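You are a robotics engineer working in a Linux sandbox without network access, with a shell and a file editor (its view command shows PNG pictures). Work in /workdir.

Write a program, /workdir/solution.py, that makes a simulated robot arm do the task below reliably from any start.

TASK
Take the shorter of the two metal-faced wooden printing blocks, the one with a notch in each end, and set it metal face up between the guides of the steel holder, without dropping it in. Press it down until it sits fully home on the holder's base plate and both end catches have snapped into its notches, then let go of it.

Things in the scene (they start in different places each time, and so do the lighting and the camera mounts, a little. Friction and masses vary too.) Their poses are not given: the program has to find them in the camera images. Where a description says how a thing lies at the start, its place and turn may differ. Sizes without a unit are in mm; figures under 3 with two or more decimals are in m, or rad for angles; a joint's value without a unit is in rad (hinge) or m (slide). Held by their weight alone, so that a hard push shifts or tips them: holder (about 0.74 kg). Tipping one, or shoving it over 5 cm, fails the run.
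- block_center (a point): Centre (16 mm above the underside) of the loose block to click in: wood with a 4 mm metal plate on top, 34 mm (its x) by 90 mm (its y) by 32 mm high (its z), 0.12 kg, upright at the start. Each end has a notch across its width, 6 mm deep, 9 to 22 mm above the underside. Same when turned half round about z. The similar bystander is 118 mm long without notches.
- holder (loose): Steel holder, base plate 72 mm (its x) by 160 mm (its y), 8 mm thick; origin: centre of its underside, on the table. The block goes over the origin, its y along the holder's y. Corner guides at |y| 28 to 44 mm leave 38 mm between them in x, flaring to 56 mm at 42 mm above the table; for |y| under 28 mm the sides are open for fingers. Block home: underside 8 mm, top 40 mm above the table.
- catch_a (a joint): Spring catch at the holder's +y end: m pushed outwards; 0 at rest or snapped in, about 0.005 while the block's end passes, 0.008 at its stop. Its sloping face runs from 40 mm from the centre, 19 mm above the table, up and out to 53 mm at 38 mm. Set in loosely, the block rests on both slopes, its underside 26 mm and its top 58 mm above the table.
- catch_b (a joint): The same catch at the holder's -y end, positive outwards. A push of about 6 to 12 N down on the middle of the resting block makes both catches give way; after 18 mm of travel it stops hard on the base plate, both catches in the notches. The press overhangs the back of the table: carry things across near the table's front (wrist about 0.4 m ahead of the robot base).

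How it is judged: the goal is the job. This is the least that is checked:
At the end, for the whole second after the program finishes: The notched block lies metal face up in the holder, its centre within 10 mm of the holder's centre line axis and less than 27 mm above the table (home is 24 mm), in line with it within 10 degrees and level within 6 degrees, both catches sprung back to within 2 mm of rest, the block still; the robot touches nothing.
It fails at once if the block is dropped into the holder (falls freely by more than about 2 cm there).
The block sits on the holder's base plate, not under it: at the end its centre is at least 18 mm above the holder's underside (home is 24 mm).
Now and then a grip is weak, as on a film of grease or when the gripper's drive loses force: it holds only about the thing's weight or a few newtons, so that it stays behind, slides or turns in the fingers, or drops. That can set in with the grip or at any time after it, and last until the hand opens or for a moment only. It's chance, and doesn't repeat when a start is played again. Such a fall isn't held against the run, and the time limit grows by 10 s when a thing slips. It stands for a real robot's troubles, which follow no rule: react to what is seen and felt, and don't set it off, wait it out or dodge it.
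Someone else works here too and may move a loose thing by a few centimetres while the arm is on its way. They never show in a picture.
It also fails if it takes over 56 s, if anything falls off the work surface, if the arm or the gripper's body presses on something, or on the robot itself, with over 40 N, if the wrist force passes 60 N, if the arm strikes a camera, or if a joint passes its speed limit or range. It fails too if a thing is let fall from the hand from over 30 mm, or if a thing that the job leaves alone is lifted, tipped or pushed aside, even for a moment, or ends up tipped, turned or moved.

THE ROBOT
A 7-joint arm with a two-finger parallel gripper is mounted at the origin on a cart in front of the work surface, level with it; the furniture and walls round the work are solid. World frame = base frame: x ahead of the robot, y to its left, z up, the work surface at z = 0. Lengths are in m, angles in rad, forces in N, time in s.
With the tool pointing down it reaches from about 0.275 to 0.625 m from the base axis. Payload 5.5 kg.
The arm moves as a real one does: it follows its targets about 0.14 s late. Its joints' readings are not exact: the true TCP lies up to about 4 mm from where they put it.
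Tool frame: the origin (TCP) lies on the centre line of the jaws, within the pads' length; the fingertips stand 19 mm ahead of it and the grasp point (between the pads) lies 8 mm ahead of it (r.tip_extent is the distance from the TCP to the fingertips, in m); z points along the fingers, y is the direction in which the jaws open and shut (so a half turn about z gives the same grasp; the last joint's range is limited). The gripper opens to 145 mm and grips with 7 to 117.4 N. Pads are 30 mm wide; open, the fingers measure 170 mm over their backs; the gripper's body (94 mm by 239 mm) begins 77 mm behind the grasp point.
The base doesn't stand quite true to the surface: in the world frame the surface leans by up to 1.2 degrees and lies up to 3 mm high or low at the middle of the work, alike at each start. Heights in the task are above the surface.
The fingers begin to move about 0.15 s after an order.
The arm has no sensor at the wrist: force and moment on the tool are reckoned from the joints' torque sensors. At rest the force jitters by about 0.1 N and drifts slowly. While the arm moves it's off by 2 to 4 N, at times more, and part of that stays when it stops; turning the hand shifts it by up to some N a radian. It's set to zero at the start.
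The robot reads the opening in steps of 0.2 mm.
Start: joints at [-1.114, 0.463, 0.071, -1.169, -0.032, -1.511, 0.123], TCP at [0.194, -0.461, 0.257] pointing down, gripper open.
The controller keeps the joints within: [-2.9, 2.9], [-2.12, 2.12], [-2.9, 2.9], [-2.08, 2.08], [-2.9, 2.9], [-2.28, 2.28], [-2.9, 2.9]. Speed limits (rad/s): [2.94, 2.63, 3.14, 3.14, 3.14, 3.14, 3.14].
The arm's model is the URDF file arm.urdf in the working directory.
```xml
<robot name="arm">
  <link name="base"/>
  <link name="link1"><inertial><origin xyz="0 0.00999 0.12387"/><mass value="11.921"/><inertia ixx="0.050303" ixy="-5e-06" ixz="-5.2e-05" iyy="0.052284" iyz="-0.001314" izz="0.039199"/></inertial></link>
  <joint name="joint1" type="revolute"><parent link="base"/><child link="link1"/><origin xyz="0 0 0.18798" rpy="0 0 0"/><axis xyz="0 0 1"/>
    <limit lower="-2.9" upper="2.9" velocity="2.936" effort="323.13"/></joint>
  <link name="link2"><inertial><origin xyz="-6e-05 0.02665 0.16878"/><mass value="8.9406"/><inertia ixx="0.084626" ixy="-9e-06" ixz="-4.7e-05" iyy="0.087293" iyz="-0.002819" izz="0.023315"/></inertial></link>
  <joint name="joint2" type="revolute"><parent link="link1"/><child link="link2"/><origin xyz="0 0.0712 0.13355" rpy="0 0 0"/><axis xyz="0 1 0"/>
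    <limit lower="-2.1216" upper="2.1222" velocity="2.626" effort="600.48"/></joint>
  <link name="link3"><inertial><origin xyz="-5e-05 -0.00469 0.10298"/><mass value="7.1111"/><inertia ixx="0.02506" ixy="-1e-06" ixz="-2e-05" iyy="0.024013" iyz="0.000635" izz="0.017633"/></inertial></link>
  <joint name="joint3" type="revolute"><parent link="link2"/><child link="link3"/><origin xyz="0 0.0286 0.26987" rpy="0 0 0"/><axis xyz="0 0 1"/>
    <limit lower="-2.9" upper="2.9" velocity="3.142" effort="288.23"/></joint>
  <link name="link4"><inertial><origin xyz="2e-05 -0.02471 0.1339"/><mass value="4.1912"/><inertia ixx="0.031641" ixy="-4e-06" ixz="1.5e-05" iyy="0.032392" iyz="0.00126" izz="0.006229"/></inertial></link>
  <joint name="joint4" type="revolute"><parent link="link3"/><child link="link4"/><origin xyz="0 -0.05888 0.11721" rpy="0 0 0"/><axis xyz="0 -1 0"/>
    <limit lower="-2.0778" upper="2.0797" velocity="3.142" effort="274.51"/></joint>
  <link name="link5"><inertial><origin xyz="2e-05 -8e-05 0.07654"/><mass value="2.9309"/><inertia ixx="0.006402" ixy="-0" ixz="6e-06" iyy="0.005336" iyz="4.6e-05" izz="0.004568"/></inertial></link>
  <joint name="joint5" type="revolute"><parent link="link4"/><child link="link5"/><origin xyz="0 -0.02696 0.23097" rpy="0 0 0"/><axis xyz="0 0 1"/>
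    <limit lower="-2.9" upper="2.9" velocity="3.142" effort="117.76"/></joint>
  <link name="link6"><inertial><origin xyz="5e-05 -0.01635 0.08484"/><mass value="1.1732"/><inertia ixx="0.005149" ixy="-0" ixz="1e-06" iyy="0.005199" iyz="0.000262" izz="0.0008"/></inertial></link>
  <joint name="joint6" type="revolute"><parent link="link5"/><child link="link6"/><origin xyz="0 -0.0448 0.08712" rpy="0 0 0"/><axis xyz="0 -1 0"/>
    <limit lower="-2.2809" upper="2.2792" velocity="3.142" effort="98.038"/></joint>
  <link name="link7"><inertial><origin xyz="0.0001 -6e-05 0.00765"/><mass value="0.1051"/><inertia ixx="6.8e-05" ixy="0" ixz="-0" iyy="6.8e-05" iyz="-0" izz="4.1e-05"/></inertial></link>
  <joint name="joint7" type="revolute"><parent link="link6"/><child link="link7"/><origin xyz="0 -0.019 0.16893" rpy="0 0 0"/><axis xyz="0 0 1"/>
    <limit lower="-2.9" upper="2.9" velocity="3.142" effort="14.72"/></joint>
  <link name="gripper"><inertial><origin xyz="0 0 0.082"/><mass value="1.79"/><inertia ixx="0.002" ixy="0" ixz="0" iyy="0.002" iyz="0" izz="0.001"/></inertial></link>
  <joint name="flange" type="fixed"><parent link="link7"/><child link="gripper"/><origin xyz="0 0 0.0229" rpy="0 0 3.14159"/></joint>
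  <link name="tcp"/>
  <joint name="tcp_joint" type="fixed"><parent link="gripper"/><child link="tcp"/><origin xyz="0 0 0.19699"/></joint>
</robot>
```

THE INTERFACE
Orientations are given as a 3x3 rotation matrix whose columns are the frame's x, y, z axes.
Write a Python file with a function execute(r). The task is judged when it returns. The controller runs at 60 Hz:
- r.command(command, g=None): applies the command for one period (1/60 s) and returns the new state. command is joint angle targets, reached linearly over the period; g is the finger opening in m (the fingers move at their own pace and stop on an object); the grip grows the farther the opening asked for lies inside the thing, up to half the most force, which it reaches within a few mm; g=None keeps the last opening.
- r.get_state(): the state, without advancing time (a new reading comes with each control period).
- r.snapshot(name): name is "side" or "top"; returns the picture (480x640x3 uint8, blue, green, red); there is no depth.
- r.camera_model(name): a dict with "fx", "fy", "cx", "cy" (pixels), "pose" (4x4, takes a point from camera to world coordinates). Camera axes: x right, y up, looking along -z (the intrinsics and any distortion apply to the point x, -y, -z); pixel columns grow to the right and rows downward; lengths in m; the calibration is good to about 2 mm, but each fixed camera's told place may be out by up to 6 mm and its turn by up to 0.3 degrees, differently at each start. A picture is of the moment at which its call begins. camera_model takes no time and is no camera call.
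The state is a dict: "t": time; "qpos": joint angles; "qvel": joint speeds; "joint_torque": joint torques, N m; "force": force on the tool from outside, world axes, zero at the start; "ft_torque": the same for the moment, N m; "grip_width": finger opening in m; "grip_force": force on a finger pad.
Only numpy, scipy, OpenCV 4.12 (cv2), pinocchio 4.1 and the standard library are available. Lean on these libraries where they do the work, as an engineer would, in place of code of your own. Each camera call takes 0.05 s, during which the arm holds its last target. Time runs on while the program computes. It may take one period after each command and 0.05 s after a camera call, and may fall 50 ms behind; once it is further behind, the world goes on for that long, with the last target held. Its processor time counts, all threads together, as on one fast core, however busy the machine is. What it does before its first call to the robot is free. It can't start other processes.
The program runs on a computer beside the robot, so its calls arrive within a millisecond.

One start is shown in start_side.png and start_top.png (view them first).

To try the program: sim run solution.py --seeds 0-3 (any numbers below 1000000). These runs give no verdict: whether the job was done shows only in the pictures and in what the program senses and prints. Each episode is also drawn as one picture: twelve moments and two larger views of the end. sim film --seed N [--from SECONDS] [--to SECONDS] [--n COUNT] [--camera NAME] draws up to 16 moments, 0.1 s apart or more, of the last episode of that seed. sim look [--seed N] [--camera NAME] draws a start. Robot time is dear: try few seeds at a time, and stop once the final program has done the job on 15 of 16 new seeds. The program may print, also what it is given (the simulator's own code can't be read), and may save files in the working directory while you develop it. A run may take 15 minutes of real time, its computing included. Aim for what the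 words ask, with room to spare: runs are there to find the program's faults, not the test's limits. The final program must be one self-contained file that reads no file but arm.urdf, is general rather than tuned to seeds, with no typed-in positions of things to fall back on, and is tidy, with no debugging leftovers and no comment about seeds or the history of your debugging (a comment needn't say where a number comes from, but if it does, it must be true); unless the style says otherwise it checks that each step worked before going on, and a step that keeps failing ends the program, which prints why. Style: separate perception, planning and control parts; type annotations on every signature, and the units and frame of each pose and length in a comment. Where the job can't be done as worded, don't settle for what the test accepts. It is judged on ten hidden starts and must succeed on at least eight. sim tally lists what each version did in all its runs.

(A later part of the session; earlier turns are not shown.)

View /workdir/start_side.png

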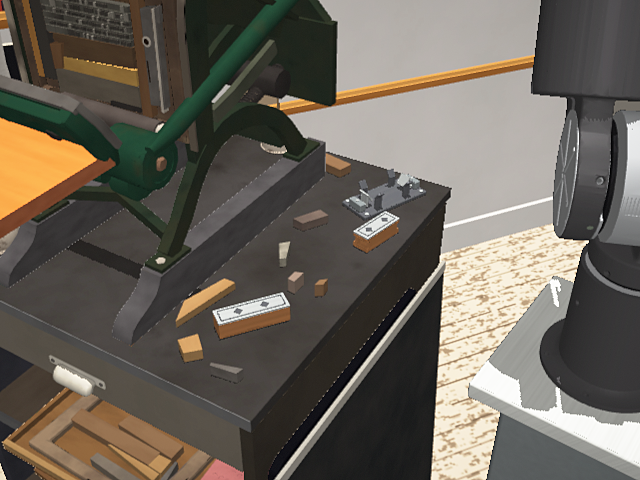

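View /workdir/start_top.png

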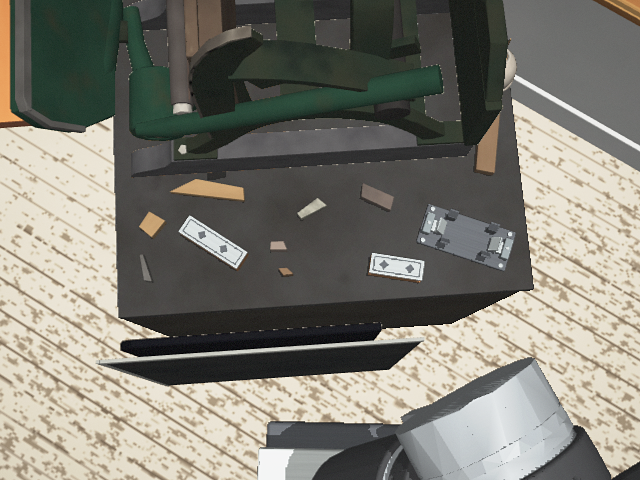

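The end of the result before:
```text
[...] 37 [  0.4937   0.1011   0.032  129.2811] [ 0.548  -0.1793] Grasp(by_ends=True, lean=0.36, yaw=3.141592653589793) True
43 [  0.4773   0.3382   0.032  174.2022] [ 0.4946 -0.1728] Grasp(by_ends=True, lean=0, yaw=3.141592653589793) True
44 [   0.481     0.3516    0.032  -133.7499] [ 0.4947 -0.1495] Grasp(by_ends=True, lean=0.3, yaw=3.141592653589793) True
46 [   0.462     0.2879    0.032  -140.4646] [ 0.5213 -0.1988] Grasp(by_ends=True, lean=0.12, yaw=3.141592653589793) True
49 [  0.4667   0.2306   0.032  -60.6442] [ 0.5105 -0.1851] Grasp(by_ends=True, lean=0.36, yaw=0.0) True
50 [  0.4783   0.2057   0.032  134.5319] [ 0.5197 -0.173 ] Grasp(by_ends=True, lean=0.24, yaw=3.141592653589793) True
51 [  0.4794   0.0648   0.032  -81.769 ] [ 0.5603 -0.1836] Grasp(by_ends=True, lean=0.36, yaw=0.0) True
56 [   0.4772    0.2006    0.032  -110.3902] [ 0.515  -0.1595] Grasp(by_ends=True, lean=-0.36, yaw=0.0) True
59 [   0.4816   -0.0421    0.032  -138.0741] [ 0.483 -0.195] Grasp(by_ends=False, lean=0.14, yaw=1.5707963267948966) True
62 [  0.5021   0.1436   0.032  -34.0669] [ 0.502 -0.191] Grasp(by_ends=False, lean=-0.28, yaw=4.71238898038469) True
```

```bash
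cd /workdir && ./go 51 && ./go 9
```

```text
seed 51: ran (28.63 s, 1.05 s of it while the program computed)
  peaks (forces smoothed over 0.04 s; joint_speed as a share of its limit): {'wrist_N': 22.77, 'joint_speed': 0.51}
  printed:
    0.0 survey B [476.9  64.2  32.3  98.4   0.3] H [ 559.3 -186.1   -0.7  167.3    0.3] rel [ 135.7 -226.1   32.   -68.9    0. ] True
    3.9 Grasp(by_ends=True, lean=0.3, yaw=3.141592653589793)  [480.7  60.6  34.2  98.3   0.2] [0.11 0.01]
    5.5  see B vis 0.98 sc 0.89 [ 0.4 -0.1  0.2] w 2.0 f 0
    8.0 feel 0.005 short 6.5 [-1.7  2.9  9.1]
    8.5  see B vis 0.97 sc 0.90 [-0.5  1.1  0.1] w 2.0 f 0
    9.7  see B vis 0.97 sc 0.90 [-0.1  0.2  0.2] w 110.0 f 0
    13.6  see B vis 0.65 sc 0.93 [-1.3  1.7  0.3] w 89.7 f 59
    16.3  see B vis 0.68 sc 0.80 [ 2.2 -0.8  0.7] w 89.7 f 59
    16.3  see H vis 0.87 sc 0.74 [ 0.6 -0.2 -0.4] w 89.7 f 59
    18.4 feel 0.017 short 1.1 [0.  0.2 6.4]
    20.4  see B vis 0.97 sc 0.69 [ 1.8 -0.3  0.6] w 2.0 f 0
    25.3 feel 0.005 short 7.3 [-3.1  3.4 23.9]
    27.0 survey B [ 560.8 -187.4   42.3  -12.6    1.1] H [ 562.6 -187.2    2.   -12.9    0.2] rel [-1.8 -0.7 40.3  0.3  1.2] False
    The block is home in the holder.
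    table [ 0.0018 -0.002   0.003 ] misfit 0.7 [ 1.2 -0.2 -1.2 -0.  -0. ]
    id 260733
seed 51 drawn, picture: /workdir/pics/film_40_51.png
1 run
seed 9: ran (32.17 s, 1.51 s of it while the program computed)
  peaks (forces smoothed over 0.04 s; joint_speed as a share of its limit): {'wrist_N': 26.41, 'joint_speed': 0.51}; upsets: ['block was moved 22 mm at 2.8 s']
  printed:
    0.0 survey B [500.4  52.3  30.6 128.5   0.3] H [ 507.8 -151.4   -0.9 -167.2    0.3] rel [ -37.7 -200.2   32.   -64.3    0. ] True
    3.8 Grasp(by_ends=True, lean=0.36, yaw=3.141592653589793)  [498.9  45.   33.  128.4   0.4] [0.11 0.01]
    5.3  see B vis 0.98 sc 0.58 [ 4.4  7.8 -0.1] w 2.0 f 0
    Setback at 5.3 s: the block has been moved.
    7.3 survey B [479.7  34.2  33.1 128.4   0.4] H [ 505.7 -158.7    2.5 -167.3    0.4] rel [ -16.9 -193.7   32.   -64.3    0. ] True
    7.3 Grasp(by_ends=True, lean=0.24, yaw=3.141592653589793)  [479.7  34.2  33.1 128.4   0.4] [0.11 0.01]
    9.6  see B vis 0.99 sc 0.85 [0.7 0.2 0.1] w 2.0 f 0
    11.8 feel 0.005 short 8.0 [-3.9  1.6 10.4]
    12.3  see B vis 0.98 sc 0.87 [0.7 2.1 0.1] w 2.0 f 0
    13.5  see B vis 1.00 sc 0.89 [-0.8 -0.4  0.2] w 110.0 f 0
    17.3  see B vis 0.74 sc 0.84 [0.4 2.2 0.1] w 89.7 f 59
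    19.7  see B vis 0.32 sc 0.83 [ 1.  -0.5  0.5] w 89.7 f 59
    19.7  see H vis 0.76 sc 0.79 [ 0.3 -0.1 -0.3] w 89.7 f 59
    23.8  see B vis 0.92 sc 0.74 [ 1.9 -1.8  0.3] w 2.0 f 0
    28.9 feel 0.005 short 6.1 [-5.5  3.6 24.1]
    30.4 survey B [ 501.8 -157.1   43.1   13.     1.2] H [ 503.4 -157.6    3.4 -167.4    0.4] rel [   1.6   -0.6   39.7 -179.7    1.3] False
    The block is home in the holder.
    table [ 0.002  -0.0072  0.0021] misfit 1.6 [ 1.3 -0.3 -1.   0.1  0. ]
    id 252007
seed 9 drawn, picture: /workdir/pics/film_41_9.png
1 run
```

```bash
cd /workdir && (cat solution.py dbg.py; echo 'GRASPS[:]=[g for g in GRASPS if g.by_ends and abs(g.lean)>.33]') > devC.py && sim run devC.py --seeds 31
```

```text
seed 31: ran (36.28 s, 1.22 s of it while the program computed)
  peaks (forces smoothed over 0.04 s; joint_speed as a share of its limit): {'wrist_N': 23.49, 'joint_speed': 0.51}; upsets: ['block was moved 18 mm at 3.2 s']
  printed:
    0.0 survey B [ 473.5  251.    31.6 -110.6    0.2] H [ 526.2 -172.8    1.    -1.2    0.2] rel [ -61.7  422.4   32.  -109.4    0. ] True
    4.2 Grasp(by_ends=True, lean=0.36, yaw=3.141592653589793)  [ 474.2  251.1   32.1 -110.8    0.2] [0.11 0.01]
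    7.7  see B vis 0.78 sc 0.20 [-8.  -5.9  0.3] w 2.0 f 0
    Setback at 7.7 s: the block has been moved.
    10.2 survey B [474.6 269.3  32.1  69.3   0.2] H [ 526.4 -173.2    1.5  178.6    0.2] rel [  62.4 -441.    32.  -109.3    0. ] True
    10.2 Grasp(by_ends=True, lean=0.36, yaw=0.0)  [474.6 269.3  32.1  69.3   0.2] [0.11 0.01]
    13.2  see B vis 0.79 sc 0.89 [0.2 0.5 0.3] w 2.0 f 0
    15.3 feel 0.005 short 8.4 [-0.7 -2.7  9.5]
    15.8  see B vis 0.77 sc 0.89 [-0.3  1.4  0.1] w 2.0 f 0
    17.0  see B vis 0.85 sc 0.86 [-0.2  0.2 -0. ] w 110.0 f 0
    20.9  see B vis 0.65 sc 0.84 [-0.9  2.3  0.4] w 89.7 f 59
    23.9  see B vis 0.51 sc 0.84 [-0.3  0.2  1.1] w 89.7 f 59
    23.9  see H vis 0.83 sc 0.68 [ 0.5 -0.2  0.1] w 89.7 f 59
    28.0  see B vis 0.95 sc 0.72 [-0.3 -1.2  0.1] w 2.0 f 0
    33.0 feel 0.005 short 6.9 [-5.7  2.  23.2]
    34.6 survey B [ 523.  -172.2   44.   178.7    0.4] H [ 525.  -173.3    2.6   -1.3    0.2] rel [  -1.9    1.    41.4 -180.     0.5] False
    The block is home in the holder.
    table [ 0.002  -0.0024 -0.0019] misfit 1.3 [ 0.9  0.1 -0.8 -0.1  0.1]
    id 249072
seed 31 drawn, picture: /workdir/pics/film_42_31.png
1 run
```

```bash
cd /workdir && md5sum solution.py && sim run solution.py --seeds 300-303 | grep -v drawn
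```

```text
c38b6e907c2122c97e330f846341344c  solution.py
seed 300: ran (44.8 s, 1.8 s of it while the program computed)
  peaks (forces smoothed over 0.04 s; joint_speed as a share of its limit): {'wrist_N': 24.31, 'joint_speed': 0.51}; upsets: ['block was moved 15 mm at 3.2 s']
  printed:
    Setback at 5.5 s: the block has been moved.
    Setback at 23.4 s: the block has shifted in the fingers.
    The block is home in the holder.
seed 301: ran (42.6 s, 1.67 s of it while the program computed)
  peaks (forces smoothed over 0.04 s; joint_speed as a share of its limit): {'wrist_N': 20.15, 'joint_speed': 0.51}; upsets: ['block was moved 23 mm at 3.4 s']
  printed:
    Setback at 6.9 s: the block has been moved.
    The block is home in the holder.
seed 302: ran (44.93 s, 1.62 s of it while the program computed)
  peaks (forces smoothed over 0.04 s; joint_speed as a share of its limit): {'wrist_N': 27.64, 'joint_speed': 0.51}; upsets: ['block was moved 35 mm at 1.7 s']
  printed:
    Setback at 6.0 s: the block has been moved.
    The block is home in the holder.
seed 303: ran (28.48 s, 1.0 s of it while the program computed)
  peaks (forces smoothed over 0.04 s; joint_speed as a share of its limit): {'wrist_N': 19.07, 'joint_speed': 0.51}
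  printed:
    The block is home in the holder.
4 run
```

```bash
cd /workdir && python3 - <<'E'
import cv2,glob,numpy as np
ims=[cv2.imread(sorted(glob.glob(f'pics/film_*_{s}.png'))[-1]) for s in(300,301,302)]
cv2.imwrite('z2.png',np.vstack([i[:675] for i in ims]))
E
./go 300
```

View /workdir/z2.png

```text
seed 300: ran (29.4 s, 1.33 s of it while the program computed)
  peaks (forces smoothed over 0.04 s; joint_speed as a share of its limit): {'wrist_N': 24.24, 'joint_speed': 0.51}; upsets: ['block was moved 15 mm at 3.1 s']
  printed:
    0.0 survey B [430.5 239.4  32.6 151.3   0.1] H [479.4 -94.4   0.9 168.6   0.1] rel [ 114.1 -317.4   32.   -17.2    0. ] True
    4.1 Grasp(by_ends=False, lean=0, yaw=1.5707963267948966)  [433.2 241.1  32.  151.3   0.3] [0.054 0.01 ]
    5.5  see B vis 0.79 sc 0.89 [ 8.9 12.1  0.3] w 2.0 f 0
    Setback at 5.5 s: the block has been moved.
    7.8 survey B [419.6 234.7  32.  151.3   0.3] H [482.2 -93.    1.5 -11.4   0.3] rel [-126.1  308.7   32.   162.7    0. ] True
    7.8 Grasp(by_ends=False, lean=0, yaw=1.5707963267948966)  [419.6 234.7  32.  151.3   0.3] [0.054 0.01 ]
    10.5  see B vis 0.81 sc 0.91 [-0.  -0.2  0.6] w 2.0 f 0
    12.4 feel 0.005 short 9.3 [-3.2 -0.6 14.7]
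    12.9  see B vis 0.79 sc 0.92 [0.5 0.9 0.8] w 2.0 f 0
    14.0  see B vis 0.70 sc 0.91 [ 0.1  0.3 -0.3] w 54.0 f 0
    17.9  see B vis 0.42 sc 0.89 [1.6 0.4 0.8] w 33.7 f 59
    20.2  see B vis 0.52 sc 0.89 [ 2.  -1.3  0.9] w 33.7 f 59
    20.2  see H vis 0.81 sc 0.76 [-0.4  0.4 -0. ] w 33.7 f 59
    22.1 feel 0.017 short 4.7 [1.3 0.1 1.1]
    25.4 feel 0.005 short 6.3 [-3.7  3.4 25.3]
    27.8 survey B [478.  -87.4  43.7 169.4   0.8] H [480.  -87.4   3.4 -10.8   0.2] rel [  -2.    -0.6   40.3 -179.8    0.8] False
    The block is home in the holder.
    table [ 0.0029 -0.0037  0.0018] misfit 1.0 [ 0.4 -0.8 -0.5  0.7  0.1]
    id 252023
seed 300 drawn, picture: /workdir/pics/film_47_300.png
1 run
```

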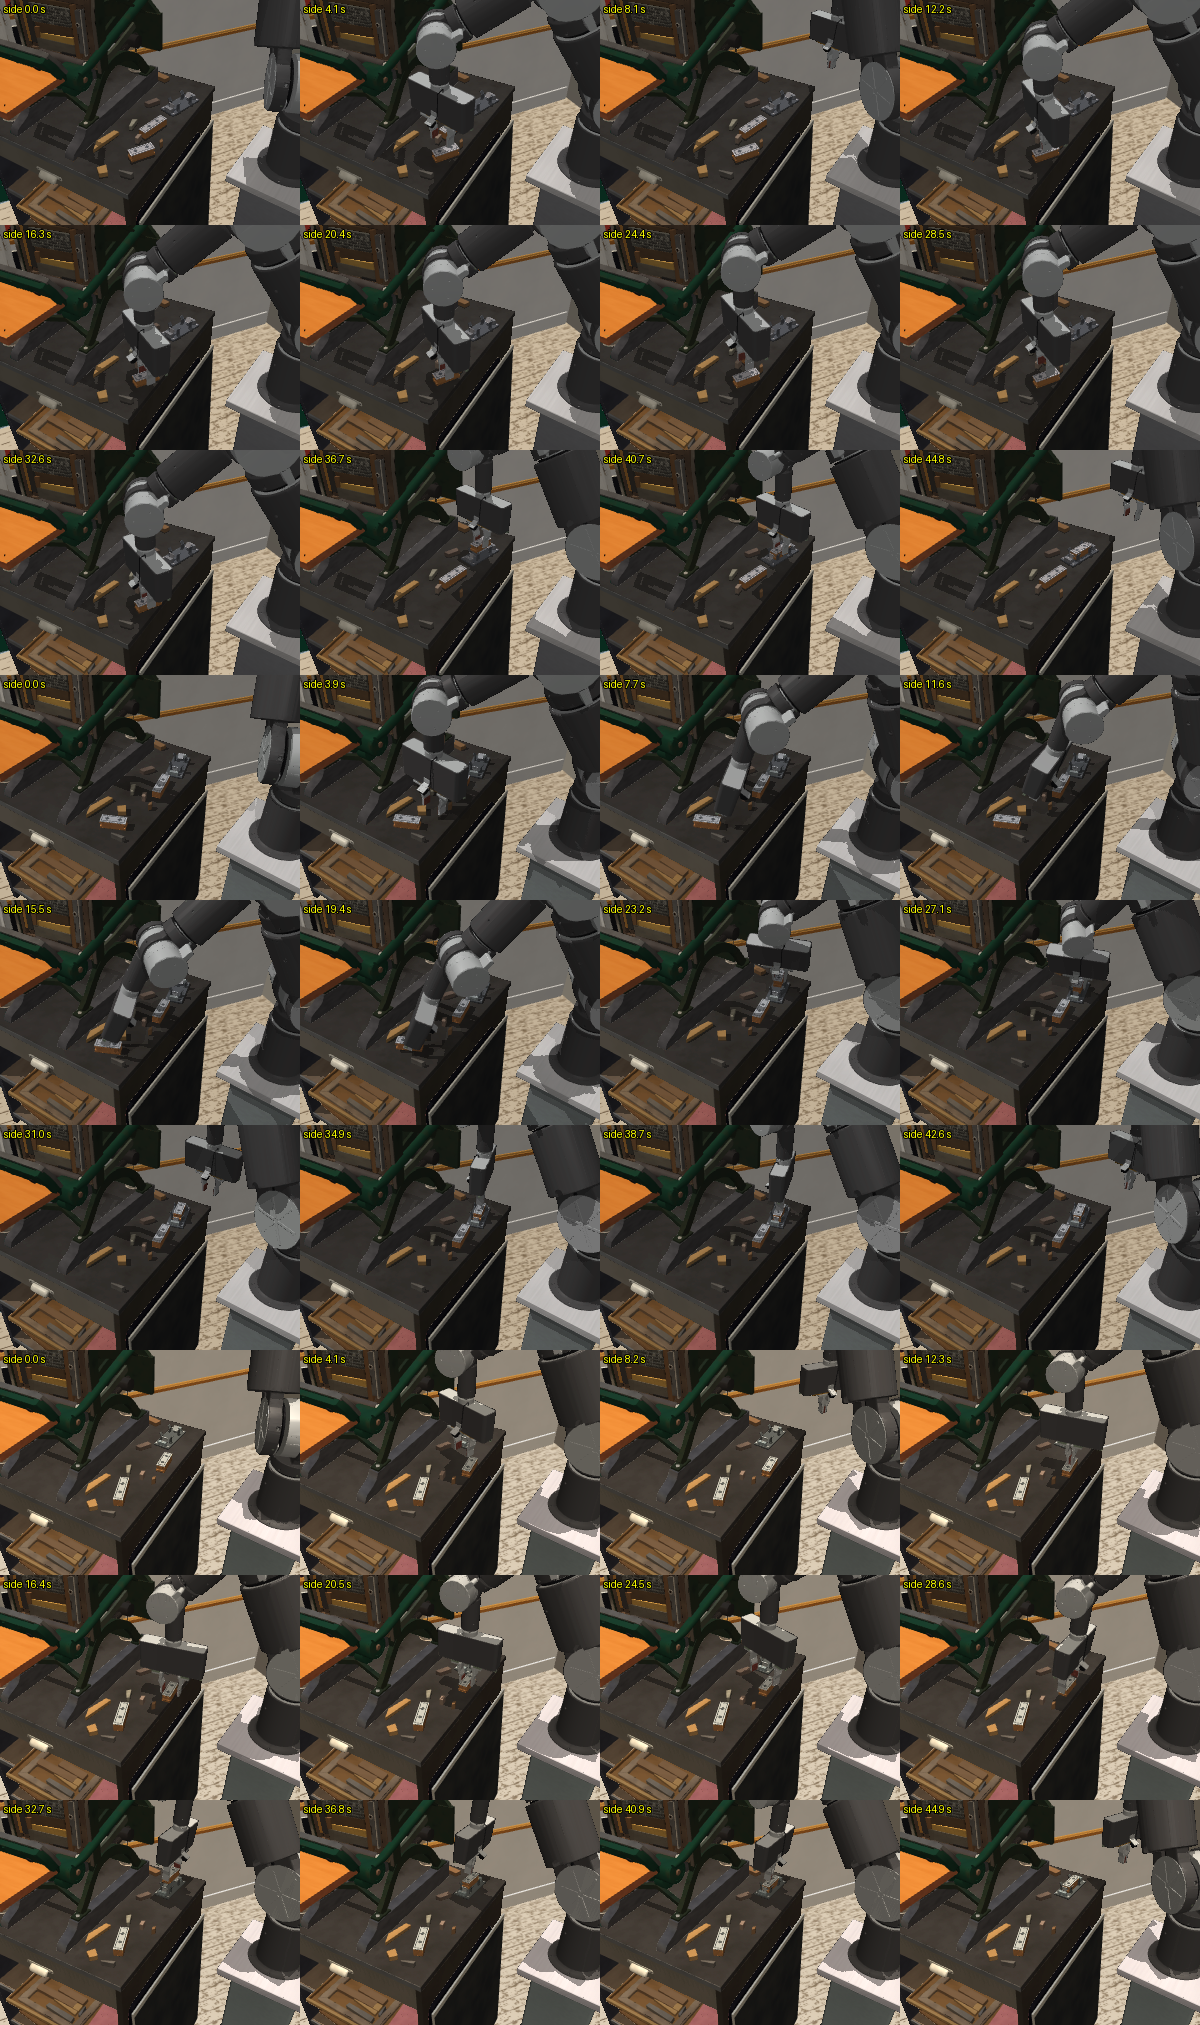

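```bash
cd /workdir && sim film --seed 301 --camera top --from 31.3 --to 42.6 --n 2; sim film --seed 301 --camera side --from 31.3 --to 42.6 --n 2; ls -t pics/part* | head -2 > l.txt; python3 - <<'E'
import cv2,numpy as np
s,t=[cv2.imread(l.strip()) for l in open('l.txt')]
a=np.hstack([cv2.resize(t[150:280,o+340:o+490],None,fx=4,fy=4,interpolation=cv2.INTER_CUBIC) for o in(0,600)])
b=np.hstack([cv2.resize(s[130:230,o+290:o+440],None,fx=4,fy=4,interpolation=cv2.INTER_CUBIC) for o in(0,600)])
cv2.imwrite('z.png',np.vstack([a,b]))
E
sim run solution.py --seeds 304-307 | grep -v drawn
```

View /workdir/z.png

```text
picture: /workdir/pics/part_4_301.png
picture: /workdir/pics/part_5_301.png
seed 304: ran (24.42 s, 0.92 s of it while the program computed)
  peaks (forces smoothed over 0.04 s; joint_speed as a share of its limit): {'wrist_N': 23.09, 'joint_speed': 0.51}
  printed:
    The block is home in the holder.
seed 305: ran (68.82 s, 2.1 s of it while the program computed)
  peaks (forces smoothed over 0.04 s; joint_speed as a share of its limit): {'wrist_N': 26.24, 'joint_speed': 0.51}; upsets: ['block was moved 32 mm at 3.1 s']
  printed:
    Setback at 6.4 s: the block has been moved.
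    Setback at 30.1 s: the block has shifted in the fingers.
    Setback at 43.9 s: the block has shifted in the fingers.
    The block is home in the holder.
seed 306: ran (34.38 s, 1.39 s of it while the program computed)
  peaks (forces smoothed over 0.04 s; joint_speed as a share of its limit): {'wrist_N': 26.14, 'joint_speed': 0.51}; upsets: ['block was moved 31 mm at 3.1 s']
  printed:
    Setback at 6.4 s: the block has been moved.
    The block is home in the holder.
seed 307: ran (26.21 s, 0.99 s of it while the program computed)
  peaks (forces smoothed over 0.04 s; joint_speed as a share of its limit): {'wrist_N': 25.17, 'joint_speed': 0.51}
  printed:
    The block is home in the holder.
4 run
```

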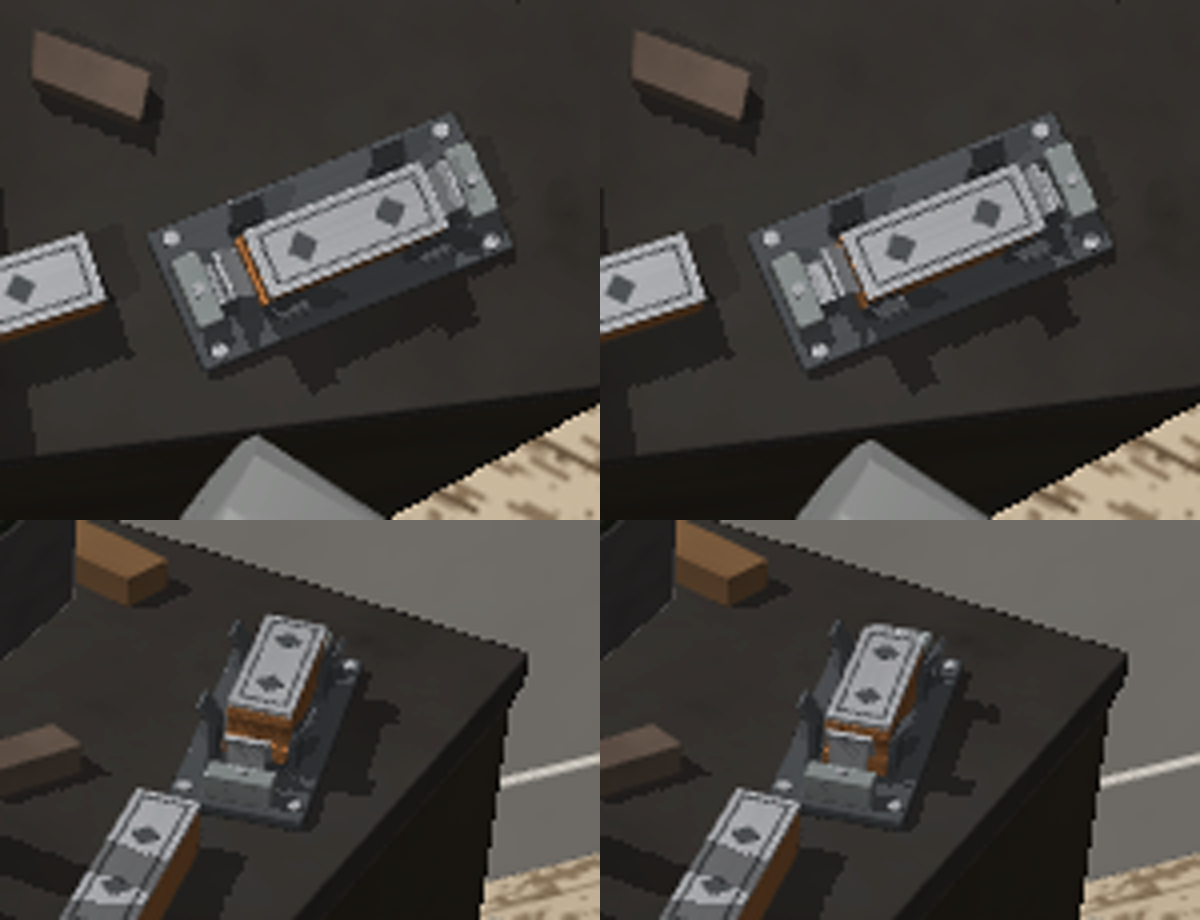

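```bash
cd /workdir && sim film --seed 305 --from 16 --to 46 --n 16 && cp $(ls -t pics/part* | head -1) z2.png && ./go 305
```

View /workdir/z2.png

```text
picture: /workdir/pics/part_6_305.png
seed 305: ran (34.3 s, 1.2 s of it while the program computed)
  peaks (forces smoothed over 0.04 s; joint_speed as a share of its limit): {'wrist_N': 26.23, 'joint_speed': 0.51}; upsets: ['block was moved 32 mm at 3.1 s']
  printed:
    0.0 survey B [ 439.4  240.8   33.6 -178.8    0.1] H [ 523.8 -156.9    1.3 -177.8    0.1] rel [  69.1 -400.7   32.    -1.     0. ] True
    4.2 Grasp(by_ends=True, lean=0.12, yaw=3.141592653589793)  [ 441.   240.5   33.8 -179.1    0.1] [0.11 0.01]
    6.3  see B vis 0.92 sc 0.47 [11.9 -1.4 -0. ] w 2.0 f 0
    Setback at 6.3 s: the block has been moved.
    8.7 survey B [ 428.8  269.5   33.7 -179.     0.1] H [ 524.9 -157.8    2.8 -177.9    0.1] rel [  80.7 -430.5   32.    -1.1    0. ] True
    8.7 Grasp(by_ends=True, lean=0.12, yaw=3.141592653589793)  [ 428.8  269.5   33.7 -179.     0.1] [0.106  0.0073]
    11.3  see B vis 0.94 sc 0.88 [ 0.2 -0.5 -0. ] w 2.0 f 0
    13.6 feel 0.005 short 7.3 [-4.1  0.6 10.9]
    14.1  see B vis 0.93 sc 0.88 [2.3 2.1 0.3] w 2.0 f 0
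    15.3  see B vis 0.88 sc 0.87 [ 0.1  0.3 -0.2] w 108.0 f 0
    19.0  see B vis 0.59 sc 0.91 [-1.   1.2  0.6] w 89.7 f 59
    21.8  see B vis 0.55 sc 0.87 [-1.3 -0.5  0.6] w 89.7 f 59
    21.8  see H vis 0.80 sc 0.51 [ 1.5 -1.2 -0.3] w 89.7 f 59
    25.9  see B vis 0.94 sc 0.74 [-0.6 -1.7  0.1] w 2.0 f 0
    31.0 feel 0.005 short 6.3 [-4.2  4.3 23.3]
    32.6 survey B [ 522.9 -152.7   43.9 -177.7    0.2] H [ 524.8 -152.2    3.     2.3    0.1] rel [  -2.    -0.5   40.9 -180.     0.1] False
    The block is home in the holder.
    table [ 0.0025 -0.0024 -0.0001] misfit 1.3 [ 1.  -0.2 -0.9  0.1  0. ]
    id 254190
seed 305 drawn, picture: /workdir/pics/film_52_305.png
1 run
```

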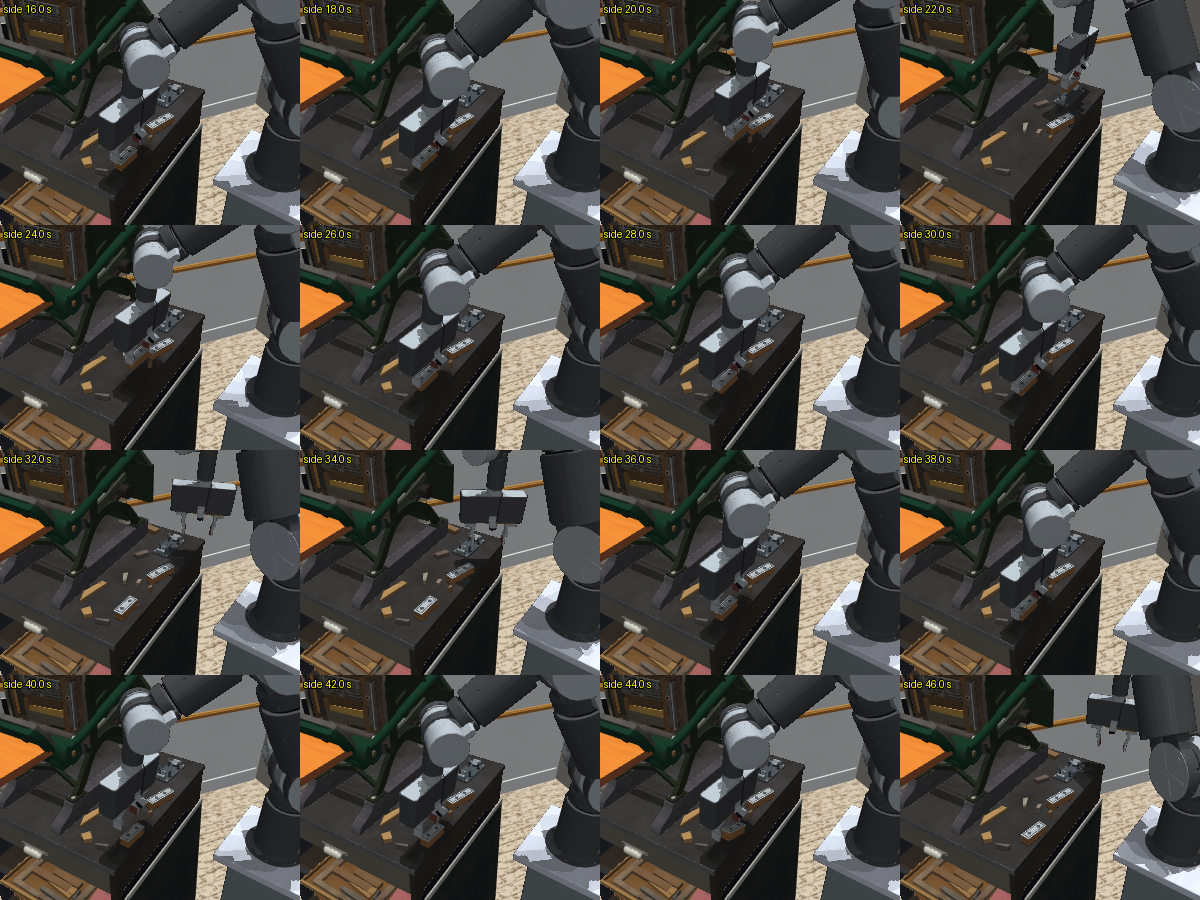

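```bash
cd /workdir && python3 - <<'E'
import cv2,numpy as np
im=cv2.imread('z2.png')
def fr(i,x,y): r,c=divmod(i,4);return cv2.resize(im[r*225+y:r*225+y+80,c*300+x:c*300+x+80],None,fx=4.5,fy=4.5,interpolation=cv2.INTER_CUBIC)
a=[fr(1,90,105),fr(2,100,80),fr(3,135,40),fr(4,100,85),fr(5,90,105),fr(6,90,105),fr(7,90,105),fr(8,90,105),fr(11,90,105),fr(12,90,105),fr(13,90,105),fr(14,90,105)]
cv2.imwrite('z.png',np.vstack([np.hstack(a[i:i+4]) for i in(0,4,8)]))
E
sim tally | tail -12
```

View /workdir/z.png

```text
version 8, p0.py: 1 runs, on seeds 3; peak wrist force 27 N, highest fall 0 mm, largest shift of a thing to be left alone 0 mm
version 9, p1.py: 1 runs, on seeds 3; peak wrist force 12 N, highest fall 0 mm, largest shift of a thing to be left alone 0 mm
version 10, p1.py: 1 runs, on seeds 3; peak wrist force 44 N, highest fall 0 mm, largest shift of a thing to be left alone 0 mm
version 11, dev.py: 7 runs, on seeds 8,104-109; peak wrist force 40 N, highest fall 1 mm, largest shift of a thing to be left alone 0 mm
version 12, devA.py: 1 runs, on seeds 110; peak wrist force 49 N, highest fall 0 mm, largest shift of a thing to be left alone 0 mm
version 13, devB.py: 1 runs, on seeds 111; peak wrist force 27 N, highest fall 1 mm, largest shift of a thing to be left alone 0 mm
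version 14, solution.py: 8 runs, on seeds 200-207; peak wrist force 39 N, highest fall 1 mm, largest shift of a thing to be left alone 0 mm
version 15, dev.py: 2 runs, on seeds 203,205; peak wrist force 26 N, highest fall 1 mm, largest shift of a thing to be left alone 0 mm
version 16, devC.py: 1 runs, on seeds 205; peak wrist force 4 N, highest fall 0 mm, largest shift of a thing to be left alone 0 mm
version 17, dev.py: 4 runs, on seeds 9,51,300,305; peak wrist force 26 N, highest fall 1 mm, largest shift of a thing to be left alone 0 mm
version 18, devC.py: 1 runs, on seeds 31; peak wrist force 24 N, highest fall 0 mm, largest shift of a thing to be left alone 0 mm
version 19, solution.py as it stands: 8 runs, on seeds 300-307; peak wrist force 28 N, highest fall 16 mm, largest shift of a thing to be left alone 0 mm
```

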